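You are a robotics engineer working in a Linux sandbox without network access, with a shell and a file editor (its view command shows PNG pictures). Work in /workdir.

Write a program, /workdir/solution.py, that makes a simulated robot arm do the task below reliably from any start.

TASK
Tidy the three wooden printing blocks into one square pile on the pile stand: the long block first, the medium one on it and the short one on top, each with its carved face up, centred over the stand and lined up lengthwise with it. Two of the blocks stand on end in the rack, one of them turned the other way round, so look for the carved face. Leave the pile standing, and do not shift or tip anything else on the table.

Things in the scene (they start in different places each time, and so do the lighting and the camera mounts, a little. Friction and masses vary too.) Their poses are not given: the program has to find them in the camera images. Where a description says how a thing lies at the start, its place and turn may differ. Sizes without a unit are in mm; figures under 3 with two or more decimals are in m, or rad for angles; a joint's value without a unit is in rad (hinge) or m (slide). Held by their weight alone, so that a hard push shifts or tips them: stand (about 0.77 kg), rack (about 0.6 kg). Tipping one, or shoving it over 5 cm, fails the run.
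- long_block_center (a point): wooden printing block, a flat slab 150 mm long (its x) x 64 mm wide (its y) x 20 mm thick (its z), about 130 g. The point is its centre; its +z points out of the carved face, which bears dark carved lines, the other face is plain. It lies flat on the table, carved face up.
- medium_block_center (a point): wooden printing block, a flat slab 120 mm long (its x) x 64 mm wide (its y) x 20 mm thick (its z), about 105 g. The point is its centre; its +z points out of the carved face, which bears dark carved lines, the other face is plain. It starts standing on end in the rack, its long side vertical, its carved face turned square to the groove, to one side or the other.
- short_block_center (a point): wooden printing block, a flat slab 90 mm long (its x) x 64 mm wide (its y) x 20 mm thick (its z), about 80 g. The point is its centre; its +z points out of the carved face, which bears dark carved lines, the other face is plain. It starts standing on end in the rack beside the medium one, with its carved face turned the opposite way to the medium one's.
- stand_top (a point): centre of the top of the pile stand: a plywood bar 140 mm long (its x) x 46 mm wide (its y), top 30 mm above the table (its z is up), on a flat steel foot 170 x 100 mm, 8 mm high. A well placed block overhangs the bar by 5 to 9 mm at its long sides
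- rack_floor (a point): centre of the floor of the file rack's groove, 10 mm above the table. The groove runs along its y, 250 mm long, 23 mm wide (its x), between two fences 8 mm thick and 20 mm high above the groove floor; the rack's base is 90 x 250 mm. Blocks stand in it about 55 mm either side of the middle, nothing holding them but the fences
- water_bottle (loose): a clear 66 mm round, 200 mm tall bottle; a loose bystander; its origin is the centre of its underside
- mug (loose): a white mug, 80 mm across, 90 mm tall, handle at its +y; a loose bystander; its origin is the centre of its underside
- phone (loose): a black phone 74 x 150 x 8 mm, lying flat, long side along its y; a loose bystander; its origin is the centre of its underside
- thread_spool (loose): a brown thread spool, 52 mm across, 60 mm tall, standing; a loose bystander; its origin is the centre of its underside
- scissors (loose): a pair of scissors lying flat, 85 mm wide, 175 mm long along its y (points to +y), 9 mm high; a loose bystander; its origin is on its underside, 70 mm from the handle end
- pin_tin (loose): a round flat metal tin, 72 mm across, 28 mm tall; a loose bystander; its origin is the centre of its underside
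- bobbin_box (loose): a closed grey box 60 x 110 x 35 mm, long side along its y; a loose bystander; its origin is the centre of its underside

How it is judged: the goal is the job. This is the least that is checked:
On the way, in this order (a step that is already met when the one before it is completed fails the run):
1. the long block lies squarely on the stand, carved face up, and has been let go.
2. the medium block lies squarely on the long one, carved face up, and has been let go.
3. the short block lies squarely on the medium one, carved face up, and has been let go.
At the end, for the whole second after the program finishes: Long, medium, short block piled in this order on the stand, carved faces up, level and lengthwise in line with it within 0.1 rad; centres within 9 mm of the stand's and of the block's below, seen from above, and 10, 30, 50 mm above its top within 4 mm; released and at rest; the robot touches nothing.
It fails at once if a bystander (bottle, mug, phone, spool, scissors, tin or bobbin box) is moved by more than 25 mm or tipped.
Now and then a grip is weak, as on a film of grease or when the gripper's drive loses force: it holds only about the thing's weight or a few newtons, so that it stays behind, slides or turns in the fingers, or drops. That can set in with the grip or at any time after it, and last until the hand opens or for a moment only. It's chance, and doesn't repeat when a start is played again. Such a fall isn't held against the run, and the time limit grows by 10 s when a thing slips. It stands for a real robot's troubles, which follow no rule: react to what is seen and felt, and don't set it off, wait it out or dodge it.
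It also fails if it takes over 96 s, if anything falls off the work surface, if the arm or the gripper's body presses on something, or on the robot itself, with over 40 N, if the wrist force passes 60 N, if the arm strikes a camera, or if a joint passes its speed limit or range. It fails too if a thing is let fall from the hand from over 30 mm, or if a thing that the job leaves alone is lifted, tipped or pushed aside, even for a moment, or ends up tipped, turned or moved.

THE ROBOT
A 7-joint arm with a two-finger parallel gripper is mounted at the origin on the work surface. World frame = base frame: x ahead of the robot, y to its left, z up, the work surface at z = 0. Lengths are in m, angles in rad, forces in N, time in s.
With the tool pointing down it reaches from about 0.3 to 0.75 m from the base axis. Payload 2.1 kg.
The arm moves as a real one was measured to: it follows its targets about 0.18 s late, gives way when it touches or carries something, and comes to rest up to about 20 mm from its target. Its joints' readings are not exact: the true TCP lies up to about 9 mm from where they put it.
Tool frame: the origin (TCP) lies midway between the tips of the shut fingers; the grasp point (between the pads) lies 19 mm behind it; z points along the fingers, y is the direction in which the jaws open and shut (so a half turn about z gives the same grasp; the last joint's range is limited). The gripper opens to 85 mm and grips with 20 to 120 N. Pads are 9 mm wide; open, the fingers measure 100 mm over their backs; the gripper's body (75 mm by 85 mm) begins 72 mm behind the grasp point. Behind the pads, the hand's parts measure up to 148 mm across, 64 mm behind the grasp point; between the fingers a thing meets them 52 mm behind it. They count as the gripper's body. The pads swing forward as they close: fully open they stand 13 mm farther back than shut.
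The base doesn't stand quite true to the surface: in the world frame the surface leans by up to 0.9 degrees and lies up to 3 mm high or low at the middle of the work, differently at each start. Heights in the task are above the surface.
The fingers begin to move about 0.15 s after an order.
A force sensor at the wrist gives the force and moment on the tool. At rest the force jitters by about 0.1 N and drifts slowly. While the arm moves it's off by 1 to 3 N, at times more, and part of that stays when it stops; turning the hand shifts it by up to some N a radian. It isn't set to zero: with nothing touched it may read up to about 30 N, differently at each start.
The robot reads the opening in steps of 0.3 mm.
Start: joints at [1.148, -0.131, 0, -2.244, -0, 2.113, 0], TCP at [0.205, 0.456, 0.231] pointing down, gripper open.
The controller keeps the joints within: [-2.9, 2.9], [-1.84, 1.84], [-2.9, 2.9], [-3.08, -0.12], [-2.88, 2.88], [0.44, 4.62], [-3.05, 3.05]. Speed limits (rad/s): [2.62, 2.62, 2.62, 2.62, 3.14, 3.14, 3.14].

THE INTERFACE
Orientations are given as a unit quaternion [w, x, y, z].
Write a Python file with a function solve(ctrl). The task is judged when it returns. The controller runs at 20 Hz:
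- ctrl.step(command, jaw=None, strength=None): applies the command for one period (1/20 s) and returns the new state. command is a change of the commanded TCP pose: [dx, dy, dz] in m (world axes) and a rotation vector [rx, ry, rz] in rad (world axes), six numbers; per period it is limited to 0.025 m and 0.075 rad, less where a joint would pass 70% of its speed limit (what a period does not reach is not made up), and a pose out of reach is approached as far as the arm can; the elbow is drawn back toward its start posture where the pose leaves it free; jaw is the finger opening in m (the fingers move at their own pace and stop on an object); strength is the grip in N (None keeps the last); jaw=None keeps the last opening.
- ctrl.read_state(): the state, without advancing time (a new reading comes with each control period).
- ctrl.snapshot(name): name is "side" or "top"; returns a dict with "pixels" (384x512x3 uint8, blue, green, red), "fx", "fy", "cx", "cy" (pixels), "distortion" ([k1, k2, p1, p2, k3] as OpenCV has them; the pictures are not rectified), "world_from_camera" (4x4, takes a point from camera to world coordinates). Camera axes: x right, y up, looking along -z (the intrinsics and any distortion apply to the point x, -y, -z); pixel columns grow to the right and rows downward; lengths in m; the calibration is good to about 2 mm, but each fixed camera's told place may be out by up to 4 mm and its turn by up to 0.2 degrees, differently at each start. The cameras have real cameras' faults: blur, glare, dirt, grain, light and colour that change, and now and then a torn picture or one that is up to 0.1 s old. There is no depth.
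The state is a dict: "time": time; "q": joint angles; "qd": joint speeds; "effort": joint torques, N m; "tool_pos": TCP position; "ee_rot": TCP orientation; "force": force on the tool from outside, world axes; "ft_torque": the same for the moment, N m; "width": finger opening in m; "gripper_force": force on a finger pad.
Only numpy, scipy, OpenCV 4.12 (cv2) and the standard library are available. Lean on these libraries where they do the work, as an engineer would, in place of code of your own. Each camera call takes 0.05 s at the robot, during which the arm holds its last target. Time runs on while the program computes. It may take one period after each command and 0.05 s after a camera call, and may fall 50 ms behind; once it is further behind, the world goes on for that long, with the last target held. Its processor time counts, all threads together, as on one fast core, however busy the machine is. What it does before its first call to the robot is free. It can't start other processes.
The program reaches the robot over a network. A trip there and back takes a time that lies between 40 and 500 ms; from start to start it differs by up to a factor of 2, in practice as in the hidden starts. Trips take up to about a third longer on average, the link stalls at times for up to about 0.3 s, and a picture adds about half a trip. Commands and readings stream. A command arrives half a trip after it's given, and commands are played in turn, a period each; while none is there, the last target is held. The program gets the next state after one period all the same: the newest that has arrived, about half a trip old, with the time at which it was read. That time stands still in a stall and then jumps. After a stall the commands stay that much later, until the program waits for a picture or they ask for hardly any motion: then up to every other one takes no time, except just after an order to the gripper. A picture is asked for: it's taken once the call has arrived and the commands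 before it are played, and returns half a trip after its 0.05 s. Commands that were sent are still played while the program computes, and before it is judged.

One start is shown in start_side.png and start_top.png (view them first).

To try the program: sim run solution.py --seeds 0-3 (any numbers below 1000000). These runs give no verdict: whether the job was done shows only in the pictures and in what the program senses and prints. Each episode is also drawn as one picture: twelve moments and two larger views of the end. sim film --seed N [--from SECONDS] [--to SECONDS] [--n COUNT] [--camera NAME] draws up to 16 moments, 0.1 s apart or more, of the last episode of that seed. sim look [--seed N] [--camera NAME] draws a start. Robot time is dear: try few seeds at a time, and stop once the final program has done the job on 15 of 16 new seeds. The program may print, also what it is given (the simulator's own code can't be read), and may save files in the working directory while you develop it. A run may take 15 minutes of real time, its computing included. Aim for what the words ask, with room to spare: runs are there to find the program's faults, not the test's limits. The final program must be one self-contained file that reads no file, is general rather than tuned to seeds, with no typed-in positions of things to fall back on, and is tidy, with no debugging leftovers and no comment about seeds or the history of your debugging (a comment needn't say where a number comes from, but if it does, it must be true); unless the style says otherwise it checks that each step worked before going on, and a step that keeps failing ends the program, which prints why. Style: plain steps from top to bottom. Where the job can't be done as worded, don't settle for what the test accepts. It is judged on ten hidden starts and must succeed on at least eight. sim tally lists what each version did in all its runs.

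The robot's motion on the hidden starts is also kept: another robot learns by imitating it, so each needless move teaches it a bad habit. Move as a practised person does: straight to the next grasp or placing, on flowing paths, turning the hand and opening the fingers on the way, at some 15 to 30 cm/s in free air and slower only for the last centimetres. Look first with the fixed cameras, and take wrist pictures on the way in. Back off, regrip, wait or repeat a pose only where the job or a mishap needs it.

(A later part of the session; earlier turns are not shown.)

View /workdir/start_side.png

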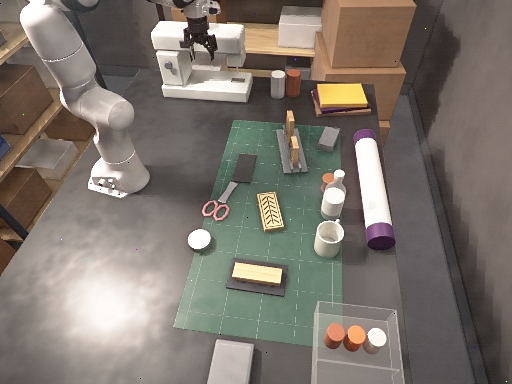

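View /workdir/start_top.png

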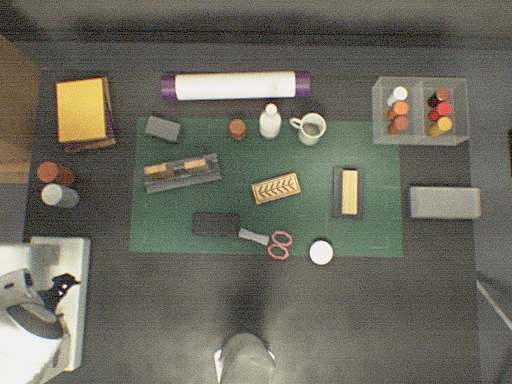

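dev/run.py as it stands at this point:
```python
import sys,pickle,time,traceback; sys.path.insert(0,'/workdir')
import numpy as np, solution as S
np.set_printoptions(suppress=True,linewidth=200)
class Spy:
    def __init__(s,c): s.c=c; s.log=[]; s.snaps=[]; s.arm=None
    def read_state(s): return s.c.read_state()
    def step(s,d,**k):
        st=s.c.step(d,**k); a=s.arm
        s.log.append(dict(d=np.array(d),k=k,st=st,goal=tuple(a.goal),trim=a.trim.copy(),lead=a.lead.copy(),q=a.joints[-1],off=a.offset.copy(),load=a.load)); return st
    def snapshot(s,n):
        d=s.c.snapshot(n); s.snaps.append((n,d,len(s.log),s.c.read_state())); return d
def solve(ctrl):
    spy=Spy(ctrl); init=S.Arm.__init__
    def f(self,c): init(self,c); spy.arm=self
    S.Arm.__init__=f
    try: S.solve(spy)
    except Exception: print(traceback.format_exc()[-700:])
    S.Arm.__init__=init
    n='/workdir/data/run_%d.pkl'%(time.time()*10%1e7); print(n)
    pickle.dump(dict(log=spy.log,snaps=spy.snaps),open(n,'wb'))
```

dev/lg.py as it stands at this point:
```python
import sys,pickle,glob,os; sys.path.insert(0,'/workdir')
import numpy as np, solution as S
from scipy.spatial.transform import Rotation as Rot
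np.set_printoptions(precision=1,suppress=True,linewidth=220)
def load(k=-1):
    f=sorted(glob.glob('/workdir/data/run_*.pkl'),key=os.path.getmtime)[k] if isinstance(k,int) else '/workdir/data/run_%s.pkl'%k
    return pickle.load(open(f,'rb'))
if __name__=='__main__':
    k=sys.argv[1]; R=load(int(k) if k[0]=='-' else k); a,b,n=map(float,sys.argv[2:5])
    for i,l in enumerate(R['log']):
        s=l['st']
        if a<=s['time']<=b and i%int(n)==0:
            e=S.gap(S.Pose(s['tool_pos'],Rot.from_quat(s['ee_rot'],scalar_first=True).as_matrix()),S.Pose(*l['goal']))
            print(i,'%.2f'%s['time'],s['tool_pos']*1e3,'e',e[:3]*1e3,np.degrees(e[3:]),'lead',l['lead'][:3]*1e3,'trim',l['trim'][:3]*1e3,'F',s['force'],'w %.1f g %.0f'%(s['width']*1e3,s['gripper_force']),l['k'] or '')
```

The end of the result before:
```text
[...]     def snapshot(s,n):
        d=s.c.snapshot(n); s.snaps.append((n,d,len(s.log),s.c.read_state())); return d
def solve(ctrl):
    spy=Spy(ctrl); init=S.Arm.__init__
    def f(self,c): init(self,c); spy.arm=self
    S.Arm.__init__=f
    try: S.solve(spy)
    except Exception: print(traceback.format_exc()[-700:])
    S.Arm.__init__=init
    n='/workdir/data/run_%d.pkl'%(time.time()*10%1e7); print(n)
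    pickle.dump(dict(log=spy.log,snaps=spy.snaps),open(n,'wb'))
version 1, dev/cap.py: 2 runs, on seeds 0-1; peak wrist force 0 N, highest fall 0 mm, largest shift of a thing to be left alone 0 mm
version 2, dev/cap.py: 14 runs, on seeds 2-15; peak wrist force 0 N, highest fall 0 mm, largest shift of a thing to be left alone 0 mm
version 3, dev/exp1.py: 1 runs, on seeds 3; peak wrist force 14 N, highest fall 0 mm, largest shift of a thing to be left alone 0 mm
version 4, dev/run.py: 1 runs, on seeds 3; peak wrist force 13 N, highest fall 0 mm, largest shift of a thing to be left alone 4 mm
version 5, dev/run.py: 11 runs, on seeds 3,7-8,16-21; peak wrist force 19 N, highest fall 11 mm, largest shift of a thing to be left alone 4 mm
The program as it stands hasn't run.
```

```bash
cd /workdir && cp solution.py dev/solution_ctx2.py && sim run dev/run.py --seeds 3 2>&1 | tail -50; sim --help; ls
```

```text
seed 3: ran (29.66 s, 0.78 s of it while the program computed)
  peaks (forces smoothed over 0.04 s; joint_speed as a share of its limit): {'wrist_N': 11.4, 'joint_speed': 0.46}
  printed:
      long [0.89, 0.9] [ 0.4991 -0.3509  0.0107] stand [ 0.57  -0.106  0.   ]
      rack [0.42 0.45 0.53] [-0.4 -0.7  0. ]
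      evidence 1.38
    long 0.0
      table touch 0.1 [ 0.001   0.0027  0.0001 -0.0008 -0.0008  0.0051]
      grip 60.9 78 [ 0.0021  0.0016  0.0004  0.0001 -0.0004  0.0013]
      sight long [(0.0, [0.0, 0.0], 0.0), (0.78, [1.4, 2.6], 0.2)]
      hover miss [ 1.3  2.1 -0.4]
      seat [ 0.0001 -0.0003  0.0019 -0.0013 -0.0024  0.0025]
      sight long [(0.0, [0.0, 0.0], 0.0), (0.82, [0.0, 0.8], 0.5)]
    medium 10.2
      grip 62.2 76 [-0.0003 -0.0004 -0.0014  0.0028  0.0019 -0.0029]
      sight medium [(0.87, [3.8, 2.2], -0.9), (0.86, [4.0, -1.3], -0.1)]
      hover miss [4.3 1.6 3.2]
      seat [-0.0005 -0.0006  0.0008 -0.0013 -0.0052  0.0001]
      sight medium [(0.87, [0.7, 1.2], -0.8), (0.87, [0.1, 0.8], -0.1)]
    short 18.9
      grip 60.2 78 [-0.0004 -0.      0.0003 -0.0002 -0.0012 -0.0003]
      sight short [(0.0, [0.0, 0.0], 0.0), (0.75, [-1.0, -0.7], 0.9)]
      hover miss [-1.  -0.2 -0.6]
      seat [-0.0011 -0.0001  0.0009 -0.003   0.0013  0.0034]
      sight short [(0.0, [0.0, 0.0], 0.0), (0.85, [-1.3, 2.1], 0.5)]
    The pile stands.
    /workdir/data/run_2202457.pkl
seed 3 drawn, picture: /workdir/pics/film_30_3.png
1 run
usage: sim [-h] {run,look,film,tally} ...

positional arguments:
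  {run,look,film,tally}

options:
  -h, --help            show this help message and exit
data
dev
pics
solution.py
start_side.png
start_top.png
```

```bash
cd /workdir && sim tally; sim run --help
```

View /workdir/pics/film_30_3.png

```text
version 1, dev/cap.py: 2 runs, on seeds 0-1; peak wrist force 0 N, highest fall 0 mm, largest shift of a thing to be left alone 0 mm
version 2, dev/cap.py: 14 runs, on seeds 2-15; peak wrist force 0 N, highest fall 0 mm, largest shift of a thing to be left alone 0 mm
version 3, dev/exp1.py: 1 runs, on seeds 3; peak wrist force 14 N, highest fall 0 mm, largest shift of a thing to be left alone 0 mm
version 4, dev/run.py: 1 runs, on seeds 3; peak wrist force 13 N, highest fall 0 mm, largest shift of a thing to be left alone 4 mm
version 5, dev/run.py: 12 runs, on seeds 3,7-8,16-21; peak wrist force 19 N, highest fall 11 mm, largest shift of a thing to be left alone 4 mm
The program as it stands hasn't run.
usage: sim run [-h] [--seeds SEEDS] [--film] program

positional arguments:
  program

options:
  -h, --help     show this help message and exit
  --seeds SEEDS
  --film
```

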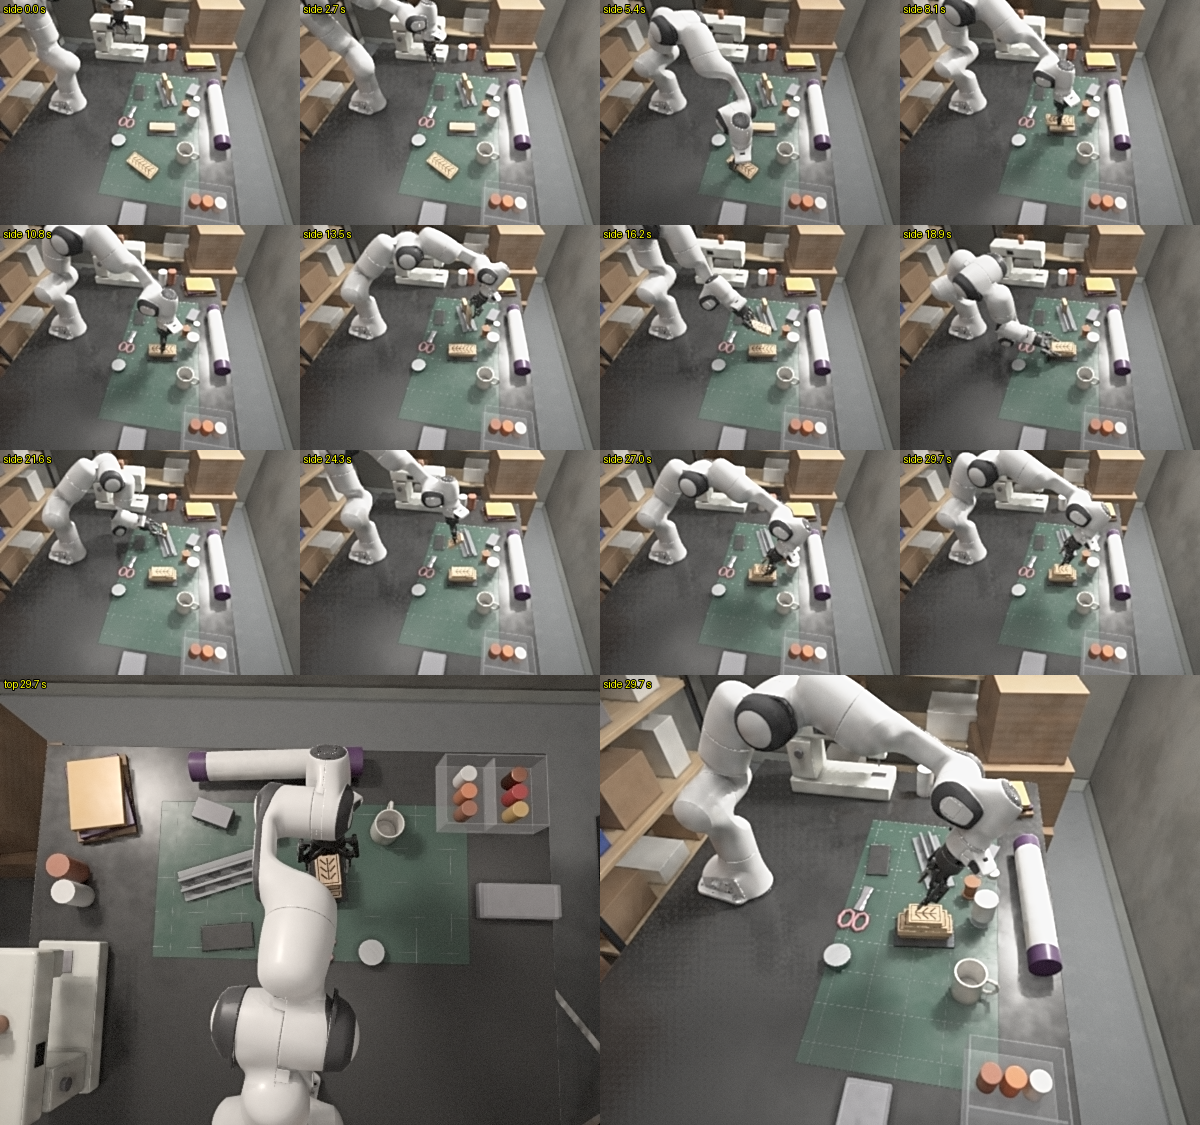

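```bash
cd /workdir && ls -lt data/run_*.pkl | head -20; cat > dev/diff.py <<'E'
import sys,pickle,glob,os; sys.path.insert(0,'/workdir')
import numpy as np, cv2, solution as S
fs=sorted(glob.glob('/workdir/data/run_*.pkl'),key=os.path.getmtime)
if len(sys.argv)>1: fs=fs[-int(sys.argv[1]):]
for f in fs:
    d=pickle.load(open(f,'rb')); sn=d['snaps']
    class C:
        def __init__(s): s.i=0
        def snapshot(s,n): s.i+=1; return sn[s.i-1][1]
    S.note=lambda *a:None
    racks=[]
    v0=[S.View([x[1] for x in sn[:6] if x[0]==n],np.zeros(3)) for n in('top','side')]
    low=S.edge_maps(v0,0.009)
    st=S.search_outlines([(low,*S.STAND[0][0][:2]),(S.edge_maps(v0,0.03),*S.STAND[1][0][:2])],1)[0][1]
    try: sc=S.Scene(S.Cameras(C()))
    except Exception as e: print(f,e); continue
    m,s=sc.blocks['medium'],sc.blocks['short']
    rk=S.level(*((m.p+s.p)/2)[:2],0,S.heading(m.R[:,1]))
    print(os.path.basename(f),'stand',st.p.round(3))
    for nm,pose,size in(('rack',rk,(0.27,0.11)),('stand',st,(0.19,0.12))):
      out=[]
      for ci,n in enumerate(('top','side')):
        a=v0[ci].sample(v0[ci].grey,S.grid(S.moved(pose,S.UP*0.008),size,0.001))
        row=[]
        for x in sn[6:]:
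            if x[0]!=n: continue
            v=S.View([x[1]],np.zeros(3)); 
            p0=S.fit_level(v0[ci],pose,S.RACK[:1] if nm=='rack' else S.STAND[:1]); p1=S.fit_level(v,p0,S.RACK[:1] if nm=='rack' else S.STAND[:1])
            g=S.compose(S.inverse(p0),p1); row.append('%d:%.1f,%.1f,%.1f'%(x[2]*.05,g.p[0]*1e3,g.p[1]*1e3,np.degrees(S.heading(g.R[:,0]))))
        print('   ',nm,n,' | '.join(row))
E
OMP_NUM_THREADS=1 python3 dev/diff.py
```

```text
-rw-r--r-- 1 agent agent 11180227 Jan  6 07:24 data/run_2202457.pkl
-rw-r--r-- 1 agent agent 12488478 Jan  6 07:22 data/run_2201577.pkl
-rw-r--r-- 1 agent agent 11245204 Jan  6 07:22 data/run_2201516.pkl
-rw-r--r-- 1 agent agent 11187547 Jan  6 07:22 data/run_2201493.pkl
-rw-r--r-- 1 agent agent 11237788 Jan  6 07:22 data/run_2201201.pkl
-rw-r--r-- 1 agent agent 30655769 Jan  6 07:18 data/run_2199196.pkl
-rw-r--r-- 1 agent agent 26882153 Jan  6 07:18 data/run_2199130.pkl
-rw-r--r-- 1 agent agent 17270315 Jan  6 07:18 data/run_2198958.pkl
-rw-r--r-- 1 agent agent 18293221 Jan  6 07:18 data/run_2198900.pkl
-rw-r--r-- 1 agent agent 14884745 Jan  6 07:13 data/run_2195870.pkl
-rw-r--r-- 1 agent agent 12393607 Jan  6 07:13 data/run_2195805.pkl
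-rw-r--r-- 1 agent agent 12358363 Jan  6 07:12 data/run_2195496.pkl
-rw-r--r-- 1 agent agent  8730826 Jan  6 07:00 data/run_2188422.pkl
run_2188422.pkl stand [ 0.57  -0.106  0.   ]
    rack top 7:-0.6,0.1,-0.1 | 9:0.1,0.1,-0.1 | 16:0.1,2.5,0.7 | 17:0.1,2.6,0.7
    rack side 7:-1.8,10.9,-2.8 | 9:4.4,-2.1,-0.7 | 16:0.3,2.4,0.8 | 17:0.3,2.3,0.7
    stand top 7:-1.3,-3.9,-14.5 | 9:-15.1,7.0,6.4 | 16:-0.1,1.5,4.3 | 17:-2.5,0.4,1.4
    stand side 7:0.3,1.5,-0.7 | 9:-0.3,-3.6,3.2 | 16:-1.0,1.9,1.3 | 17:-2.0,1.9,1.2
run_2195496.pkl stand [ 0.57  -0.106  0.   ]
    rack top 7:2.5,-0.0,0.0 | 8:-0.3,0.1,-0.1 | 15:0.1,0.3,0.0 | 16:0.1,0.2,0.0 | 22:-1.0,1.0,-0.2 | 23:-2.5,0.9,-0.4 | 25:-2.0,1.1,-0.1
    rack side 7:0.7,14.2,-4.0 | 8:-2.0,0.2,-4.8 | 15:0.2,-0.1,0.2 | 16:0.3,-0.0,0.2 | 22:1.6,1.3,-0.1 | 23:-3.3,1.3,-0.1 | 25:1.1,1.7,-0.6
    stand top 7:2.5,4.3,-8.5 | 8:7.5,6.4,-3.7 | 15:8.6,5.1,-0.9 | 16:0.0,4.2,2.7 | 22:-20.1,2.5,11.4 | 23:3.8,-2.1,1.8 | 25:-4.4,-0.4,0.2
    stand side 7:-0.8,2.0,-0.0 | 8:-1.3,-5.1,0.5 | 15:-1.4,-6.1,1.2 | 16:-2.1,2.1,1.2 | 22:-1.5,1.4,0.0 | 23:-0.7,1.2,0.1 | 25:-0.9,1.3,0.2
run_2195805.pkl stand [ 0.526 -0.298  0.   ]
    rack top 6:-0.1,-0.1,-0.1 | 7:-0.1,-0.0,-0.0 | 15:-0.3,-0.1,0.0 | 17:-0.2,-0.0,0.0 | 24:-0.2,-0.0,-0.0 | 25:-0.1,-0.0,-0.0 | 26:-0.1,0.0,-0.0
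    rack side 6:-0.1,-0.2,0.0 | 7:-0.3,-0.1,0.1 | 15:-0.0,0.3,0.2 | 17:-0.0,0.3,0.1 | 24:-2.1,2.4,2.3 | 25:3.2,-2.0,-2.7 | 26:8.1,-14.5,5.4
    stand top 6:-7.7,-12.7,6.0 | 7:-11.8,5.6,1.2 | 15:-2.6,5.4,-1.5 | 17:-4.8,-5.0,-0.6 | 24:0.6,1.5,-1.1 | 25:15.4,4.9,5.8 | 26:-4.7,-1.8,0.6
    stand side 6:-0.1,-0.3,0.1 | 7:-1.6,-0.7,1.2 | 15:1.4,-2.3,-0.2 | 17:-1.6,2.6,2.8 | 24:-1.2,0.6,1.2 | 25:-1.1,0.2,0.8 | 26:-1.9,7.6,0.6
run_2195870.pkl stand [ 0.498 -0.098  0.   ]
    rack top 6:-0.1,0.1,0.0 | 9:-0.0,-0.0,0.1 | 14:0.1,0.1,0.2 | 16:-0.0,0.0,0.1 | 22:-0.1,0.2,-0.0 | 23:0.0,0.2,0.1 | 30:-0.1,0.4,-0.2 | 31:-0.1,0.3,-0.2 | 32:-0.2,0.4,-0.2
    rack side 6:-0.4,1.0,0.3 | 9:-0.4,1.1,1.0 | 14:-0.8,-1.5,0.3 | 16:14.3,-1.5,-1.0 | 22:-0.7,0.3,-0.2 | 23:-1.1,0.6,-0.0 | 30:1.3,1.6,1.2 | 31:0.7,-0.1,0.5 | 32:-4.6,-0.3,-0.2
    stand top 6:-0.3,0.1,-0.3 | 9:0.1,-0.2,-0.3 | 14:-13.2,-1.9,-6.9 | 16:-14.5,7.7,-1.2 | 22:-0.6,-2.8,3.5 | 23:-1.3,-1.1,-0.6 | 30:0.5,-2.0,-0.6 | 31:2.5,-5.4,-3.1 | 32:4.5,-8.8,3.4
    stand side 6:0.3,-0.2,-0.3 | 9:1.0,0.8,0.9 | 14:-0.0,1.0,0.0 | 16:1.2,0.5,-0.1 | 22:1.2,0.1,0.3 | 23:-1.1,1.5,0.1 | 30:1.5,-1.2,-0.3 | 31:2.4,-0.3,0.3 | 32:4.0,-2.2,0.4
run_2198900.pkl stand [ 0.514 -0.158  0.   ]
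    rack top 0:-0.1,-0.1,-0.0 | 0:-0.0,-0.0,-0.0 | 0:-0.0,-0.0,0.0 | 0:-0.1,-0.0,0.0 | 0:-0.1,-0.1,-0.0 | 7:-2.2,0.1,-0.0 | 8:-1.7,0.0,0.0 | 15:-0.1,0.5,0.3 | 16:-0.1,0.5,0.4 | 24:-0.1,0.8,0.2 | 25:-0.1,0.8,0.2 | 26:-0.2,0.8,0.2
    rack side 0:-0.0,-0.1,0.0 | 0:0.0,-0.1,0.0 | 0:0.1,0.1,-0.1 | 0:-0.3,-0.1,-0.0 | 0:-0.0,-0.1,-0.1 | 7:1.1,-5.6,2.7 | 8:2.4,-2.4,0.4 | 15:-2.4,0.2,0.5 | 16:-2.0,0.2,0.7 | 24:-0.9,0.7,0.2 | 25:-1.1,0.6,0.2 | 26:-0.5,0.9,0.2
    stand top 0:0.0,0.0,-0.1 | 0:0.1,-0.1,-0.1 | 0:0.1,0.0,-0.0 | 0:0.1,-0.0,0.0 | 0:0.1,-0.2,-0.2 | 7:-34.0,22.3,6.3 | 8:-32.7,25.8,16.3 | 15:1.5,-3.2,2.8 | 16:0.4,-3.9,4.3 | 24:0.2,-0.1,1.5 | 25:8.5,0.5,6.5 | 26:1.7,-1.8,-0.4
    stand side 0:0.0,0.3,-0.0 | 0:-0.3,-0.2,-0.2 | 0:0.2,-0.3,-0.3 | 0:-0.1,0.2,-0.3 | 0:-0.0,0.2,-0.2 | 7:0.2,0.5,0.1 | 8:0.6,-3.0,0.1 | 15:1.9,-1.4,0.4 | 16:-0.8,-0.7,0.1 | 24:1.6,-2.1,0.2 | 25:0.9,-1.9,0.6 | 26:1.4,-1.2,0.8
run_2198958.pkl stand [ 0.546 -0.314  0.   ]
    rack top 7:0.1,-0.2,-0.1 | 8:0.1,-0.1,0.0 | 16:0.3,0.4,-0.6 | 17:0.2,0.3,-0.6 | 21:0.9,1.9,0.6 | 24:0.4,1.1,-0.1 | 24:0.6,1.1,-0.0 | 24:0.5,1.0,-0.1 | 31:0.5,1.6,0.3 | 32:0.6,1.6,0.3 | 33:0.7,1.7,0.3
    rack side 7:-0.5,5.3,-2.8 | 8:1.2,3.7,-0.9 | 16:-0.6,0.8,-0.9 | 17:-0.5,0.9,-0.8 | 21:-1.2,-0.0,1.2 | 24:0.3,1.2,-0.0 | 24:0.3,1.2,0.0 | 24:0.3,1.2,-0.1 | 31:0.3,0.4,1.0 | 32:1.7,-3.0,1.4 | 33:0.7,-3.0,-2.0
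    stand top 7:-3.4,-24.6,8.4 | 8:-3.6,6.8,-7.9 | 16:-9.2,-3.9,-0.5 | 17:-0.0,-10.5,-0.8 | 21:-0.5,-8.4,-1.1 | 24:-0.8,-9.0,-1.0 | 24:-0.9,-9.0,-1.3 | 24:-0.7,-8.7,-0.9 | 31:4.5,2.2,3.1 | 32:0.6,4.2,-2.6 | 33:-0.4,2.1,1.4
    stand side 7:1.2,1.9,0.7 | 8:4.5,3.7,-2.3 | 16:2.5,0.6,-0.3 | 17:3.7,0.1,-0.5 | 21:0.2,1.6,0.1 | 24:0.5,1.3,-0.3 | 24:0.3,1.2,-0.2 | 24:0.5,1.1,-0.3 | 31:0.2,1.3,1.8 | 32:-0.9,1.6,0.2 | 33:-0.1,2.3,1.1
run_2199130.pkl stand [ 0.422 -0.31   0.   ]
    rack top 6:-0.0,-0.1,0.0 | 8:0.1,-0.0,-0.0 | 16:-0.3,0.4,-0.1 | 17:-0.2,0.3,-0.1 | 21:-0.5,1.1,0.6 | 21:-0.5,0.9,0.5 | 26:-0.4,1.7,0.9 | 26:-0.4,1.7,0.9 | 26:-0.4,1.7,0.8 | 28:-0.3,1.7,0.9 | 28:-0.3,1.6,0.8 | 28:-0.2,1.6,0.9 | 31:-0.4,1.6,0.9 | 34:-0.3,1.7,0.9 | 34:-0.3,1.7,0.9 | 34:-0.3,1.7,0.9 | 38:-0.3,1.6,0.9 | 39:-0.3,1.6,0.9 | 41:-0.3,1.7,0.9
    rack side 6:-0.0,-0.1,0.0 | 8:0.1,-0.1,-0.0 | 16:0.3,0.2,-0.0 | 17:-0.3,0.1,0.1 | 21:0.3,0.6,1.3 | 21:3.0,1.1,0.8 | 26:-1.1,6.2,1.8 | 26:-1.1,3.2,1.6 | 26:-1.3,3.5,1.5 | 28:-0.3,1.5,1.0 | 28:-0.3,1.5,1.0 | 28:-0.3,1.5,1.0 | 31:-0.6,1.5,0.9 | 34:-0.5,1.5,1.0 | 34:-0.3,1.6,0.9 | 34:-0.5,1.6,1.0 | 38:-0.6,1.6,1.0 | 39:-0.2,1.5,0.9 | 41:-0.4,1.6,1.0
    stand top 6:5.3,-2.6,-0.9 | 8:1.9,-15.6,-7.7 | 16:2.6,1.4,-1.5 | 17:1.0,-4.9,1.8 | 21:2.8,-7.3,0.8 | 21:2.5,-7.2,0.8 | 26:-3.8,-5.3,-6.9 | 26:-8.2,-4.0,-11.1 | 26:-4.2,-13.1,0.5 | 28:3.6,-4.1,1.4 | 28:3.6,-4.1,1.4 | 28:3.6,-4.2,1.5 | 31:2.5,-7.3,0.7 | 34:2.6,-7.2,0.7 | 34:2.5,-7.3,0.8 | 34:2.6,-7.2,0.7 | 38:1.8,4.5,0.5 | 39:3.0,2.2,-4.1 | 41:2.6,-1.2,-0.4
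    stand side 6:-0.6,0.9,-0.5 | 8:0.8,0.2,-0.0 | 16:0.8,-0.4,-0.6 | 17:-0.6,-0.2,-0.5 | 21:-0.6,-0.1,-0.5 | 21:-0.7,-0.1,-0.5 | 26:0.7,-0.0,-0.4 | 26:0.8,-0.8,0.1 | 26:1.1,-0.6,0.2 | 28:-0.5,-0.4,-0.8 | 28:-0.6,-0.4,-0.7 | 28:-0.6,-0.5,-0.9 | 31:-0.6,-0.1,-0.6 | 34:-0.5,-0.1,-0.5 | 34:-0.5,-0.2,-0.5 | 34:-0.6,-0.1,-0.6 | 38:-0.5,-0.1,-0.6 | 39:1.8,-1.2,-0.9 | 41:-0.0,-0.8,-0.8
run_2199196.pkl stand [ 0.458 -0.39   0.   ]
    rack top 6:-0.1,-0.1,0.1 | 7:0.2,-0.0,0.1 | 15:-0.3,0.1,0.1 | 17:-0.1,0.0,0.1 | 25:-0.1,0.4,-0.1 | 25:-0.3,0.2,0.0 | 25:0.3,0.4,-0.0 | 26:-0.3,0.0,-0.1 | 26:-0.3,0.3,-0.0 | 26:-0.5,0.0,-0.1 | 30:-1.0,0.5,-0.1 | 33:-0.3,0.4,-0.1 | 33:-0.2,0.3,-0.2 | 33:-0.4,0.3,-0.0 | 38:-0.1,0.3,-0.1 | 38:-0.1,0.3,-0.1 | 41:-0.1,0.3,-0.0 | 41:0.1,0.3,-0.0 | 45:0.1,0.4,-0.1 | 45:-0.1,0.2,-0.1 | 49:0.1,0.3,-0.0 | 49:-0.1,0.3,-0.1
    rack side 6:-1.5,-0.0,0.1 | 7:-1.3,-0.0,0.1 | 15:0.2,-0.1,0.1 | 17:0.1,-0.1,0.1 | 25:-2.0,1.1,-0.0 | 25:-4.0,3.0,1.3 | 25:0.1,3.9,2.9 | 26:-1.5,0.1,-0.1 | 26:-1.4,0.1,-0.0 | 26:-1.4,0.1,-0.1 | 30:0.3,2.4,-0.3 | 33:0.4,0.2,-0.1 | 33:0.5,0.1,-0.1 | 33:0.5,0.0,-0.1 | 38:-0.2,0.3,0.0 | 38:-0.7,0.1,-0.1 | 41:-0.4,0.2,0.0 | 41:-1.2,0.2,-0.0 | 45:-0.2,0.2,-0.0 | 45:-0.7,0.2,-0.0 | 49:-0.1,0.2,-0.0 | 49:-0.7,0.2,-0.0
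    stand top 6:-8.1,-12.0,-0.7 | 7:2.6,-10.5,0.6 | 15:1.3,2.1,-1.0 | 17:1.4,3.2,0.1 | 25:-2.9,1.6,-2.0 | 25:-5.8,9.0,-7.0 | 25:-2.1,-2.3,1.9 | 26:-1.3,-5.9,-2.1 | 26:-2.7,-5.5,-4.2 | 26:-2.5,-4.4,-3.5 | 30:0.1,1.3,0.0 | 33:0.4,2.3,0.9 | 33:0.1,2.2,0.1 | 33:0.5,2.4,0.8 | 38:0.4,2.5,0.8 | 38:0.4,3.1,-0.7 | 41:0.3,2.9,-1.0 | 41:0.4,2.4,0.3 | 45:0.4,4.1,1.3 | 45:0.1,2.6,0.3 | 49:0.7,2.1,0.8 | 49:0.3,3.1,0.1
    stand side 6:0.2,1.7,0.5 | 7:2.8,0.0,0.1 | 15:2.3,2.7,-1.4 | 17:2.7,-0.3,-0.8 | 25:0.1,0.4,-0.3 | 25:2.3,-2.1,-2.6 | 25:2.3,-2.1,-2.7 | 26:2.6,-0.0,-0.3 | 26:2.5,-0.1,-0.3 | 26:2.6,-0.1,-0.2 | 30:2.9,-1.6,-2.1 | 33:2.9,-1.5,-2.1 | 33:2.8,-1.6,-2.1 | 33:2.7,-1.7,-2.1 | 38:2.8,-1.8,-2.1 | 38:2.8,-1.8,-1.8 | 41:2.8,-1.7,-2.1 | 41:2.7,-1.7,-2.1 | 45:2.7,-1.7,-2.2 | 45:2.8,-1.8,-2.1 | 49:2.8,-1.7,-2.0 | 49:2.4,-0.4,-0.7
run_2201201.pkl stand [ 0.458 -0.39   0.   ]
    rack top 6:-0.1,-0.2,0.1 | 8:0.1,0.0,0.3 | 15:-0.2,-0.0,0.1 | 17:-0.4,0.1,0.0 | 25:0.0,0.3,-0.1 | 27:0.1,0.3,-0.1
    rack side 6:-1.5,-0.0,0.1 | 8:-1.3,-0.1,0.0 | 15:0.3,-0.1,0.0 | 17:0.3,-0.1,0.0 | 25:-1.6,2.8,1.1 | 27:-1.0,3.0,0.0
    stand top 6:-8.6,-9.6,1.1 | 8:1.3,-10.2,0.3 | 15:3.8,1.4,-1.0 | 17:2.4,7.2,0.5 | 25:0.9,-2.0,0.8 | 27:1.3,7.2,-1.5
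    stand side 6:0.2,1.8,0.3 | 8:2.5,-0.4,-0.2 | 15:3.4,0.3,0.4 | 17:2.4,0.5,-0.1 | 25:2.7,1.6,-2.4 | 27:2.9,0.2,0.1
run_2201493.pkl stand [ 0.61 -0.09  0.  ]
    rack top 6:0.7,-0.2,-0.3 | 8:-0.4,-0.2,-0.1 | 15:0.0,-0.2,-0.0 | 16:0.1,-0.2,-0.0 | 23:-0.2,1.4,-0.3 | 25:0.0,1.3,-0.3
    rack side 6:-19.6,14.7,-5.9 | 8:2.2,0.7,3.4 | 15:-3.2,1.4,1.0 | 16:-4.3,4.2,0.5 | 23:8.9,0.8,-1.4 | 25:-0.2,3.7,-0.6
    stand top 6:-0.6,-6.2,-6.0 | 8:-8.5,1.1,2.6 | 15:-4.9,3.8,0.0 | 16:-1.0,2.9,0.4 | 23:3.2,6.6,0.6 | 25:-6.4,-2.3,-0.1
    stand side 6:-0.1,-0.3,-1.0 | 8:-0.6,3.7,-1.7 | 15:-2.2,4.6,0.2 | 16:1.6,1.4,-0.2 | 23:0.2,4.0,1.0 | 25:1.2,2.5,-3.5
run_2201516.pkl stand [ 0.462 -0.33   0.   ]
    rack top 6:0.3,0.0,-0.1 | 7:0.1,0.1,0.0 | 15:0.3,0.1,0.0 | 16:0.0,-0.0,0.1 | 25:0.1,0.3,-0.1 | 28:0.1,0.3,-0.1
    rack side 6:0.3,-0.1,0.1 | 7:0.3,-0.2,0.1 | 15:-2.3,0.1,-0.1 | 16:-2.0,0.2,-0.2 | 25:8.0,12.2,5.2 | 28:31.8,5.6,-7.5
    stand top 6:0.7,-10.0,1.4 | 7:-1.1,-5.6,-0.8 | 15:0.3,3.6,-1.4 | 16:-4.0,4.7,-0.4 | 25:-12.7,24.1,-3.4 | 28:-4.6,-3.4,1.0
    stand side 6:-0.7,0.4,-1.2 | 7:-0.9,0.7,-0.6 | 15:-1.6,-0.9,-0.6 | 16:-1.5,-1.5,-1.3 | 25:-1.2,0.9,-0.5 | 28:-1.4,-0.5,-0.9
run_2201577.pkl stand [ 0.422 -0.31   0.   ]
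    rack top 6:-0.1,0.1,-0.0 | 10:0.1,-0.0,-0.0 | 12:0.2,-0.0,-0.0 | 20:-0.2,-0.0,-0.1 | 21:-0.1,0.1,-0.0 | 28:-0.3,0.8,0.1 | 31:-0.4,0.9,0.1
    rack side 6:-2.6,-0.6,-0.7 | 10:-0.1,-0.2,-0.1 | 12:0.1,-0.1,-0.0 | 20:-0.3,-0.1,0.0 | 21:-0.7,-0.1,0.0 | 28:-3.1,1.3,-0.0 | 31:-2.4,2.0,0.2
    stand top 6:0.3,-0.2,0.4 | 10:-1.3,-1.6,0.5 | 12:3.5,-9.8,-2.6 | 20:4.4,1.6,1.0 | 21:2.6,-5.7,1.9 | 28:-3.9,4.5,2.8 | 31:-5.7,-19.4,4.8
    stand side 6:0.0,0.1,-0.1 | 10:0.5,4.5,0.4 | 12:0.9,0.2,0.1 | 20:-0.3,0.3,-0.2 | 21:-1.0,-0.1,-0.7 | 28:0.9,0.1,-0.3 | 31:-0.3,0.4,-0.1
run_2202457.pkl stand [ 0.57  -0.106  0.   ]
    rack top 7:-1.2,0.0,-0.1 | 8:-0.0,0.0,-0.1 | 15:-0.1,0.1,0.1 | 16:0.1,0.1,0.1 | 22:-1.0,0.6,-0.3 | 25:-2.7,0.9,-0.1
    rack side 7:3.8,6.9,-4.8 | 8:-1.3,1.7,-2.8 | 15:0.2,-0.1,0.2 | 16:0.3,-0.2,0.1 | 22:1.1,0.7,-0.4 | 25:0.5,0.4,-0.2
    stand top 7:-5.6,1.2,1.5 | 8:-7.6,14.0,-0.2 | 15:11.0,4.0,0.1 | 16:-2.2,2.4,-0.8 | 22:16.4,8.1,3.6 | 25:0.0,2.8,14.5
    stand side 7:1.6,0.1,-0.6 | 8:-0.5,-4.6,2.1 | 15:-2.2,-5.2,1.2 | 16:-3.0,3.1,-0.3 | 22:-1.2,-3.3,3.1 | 25:-0.7,1.8,-0.3
```

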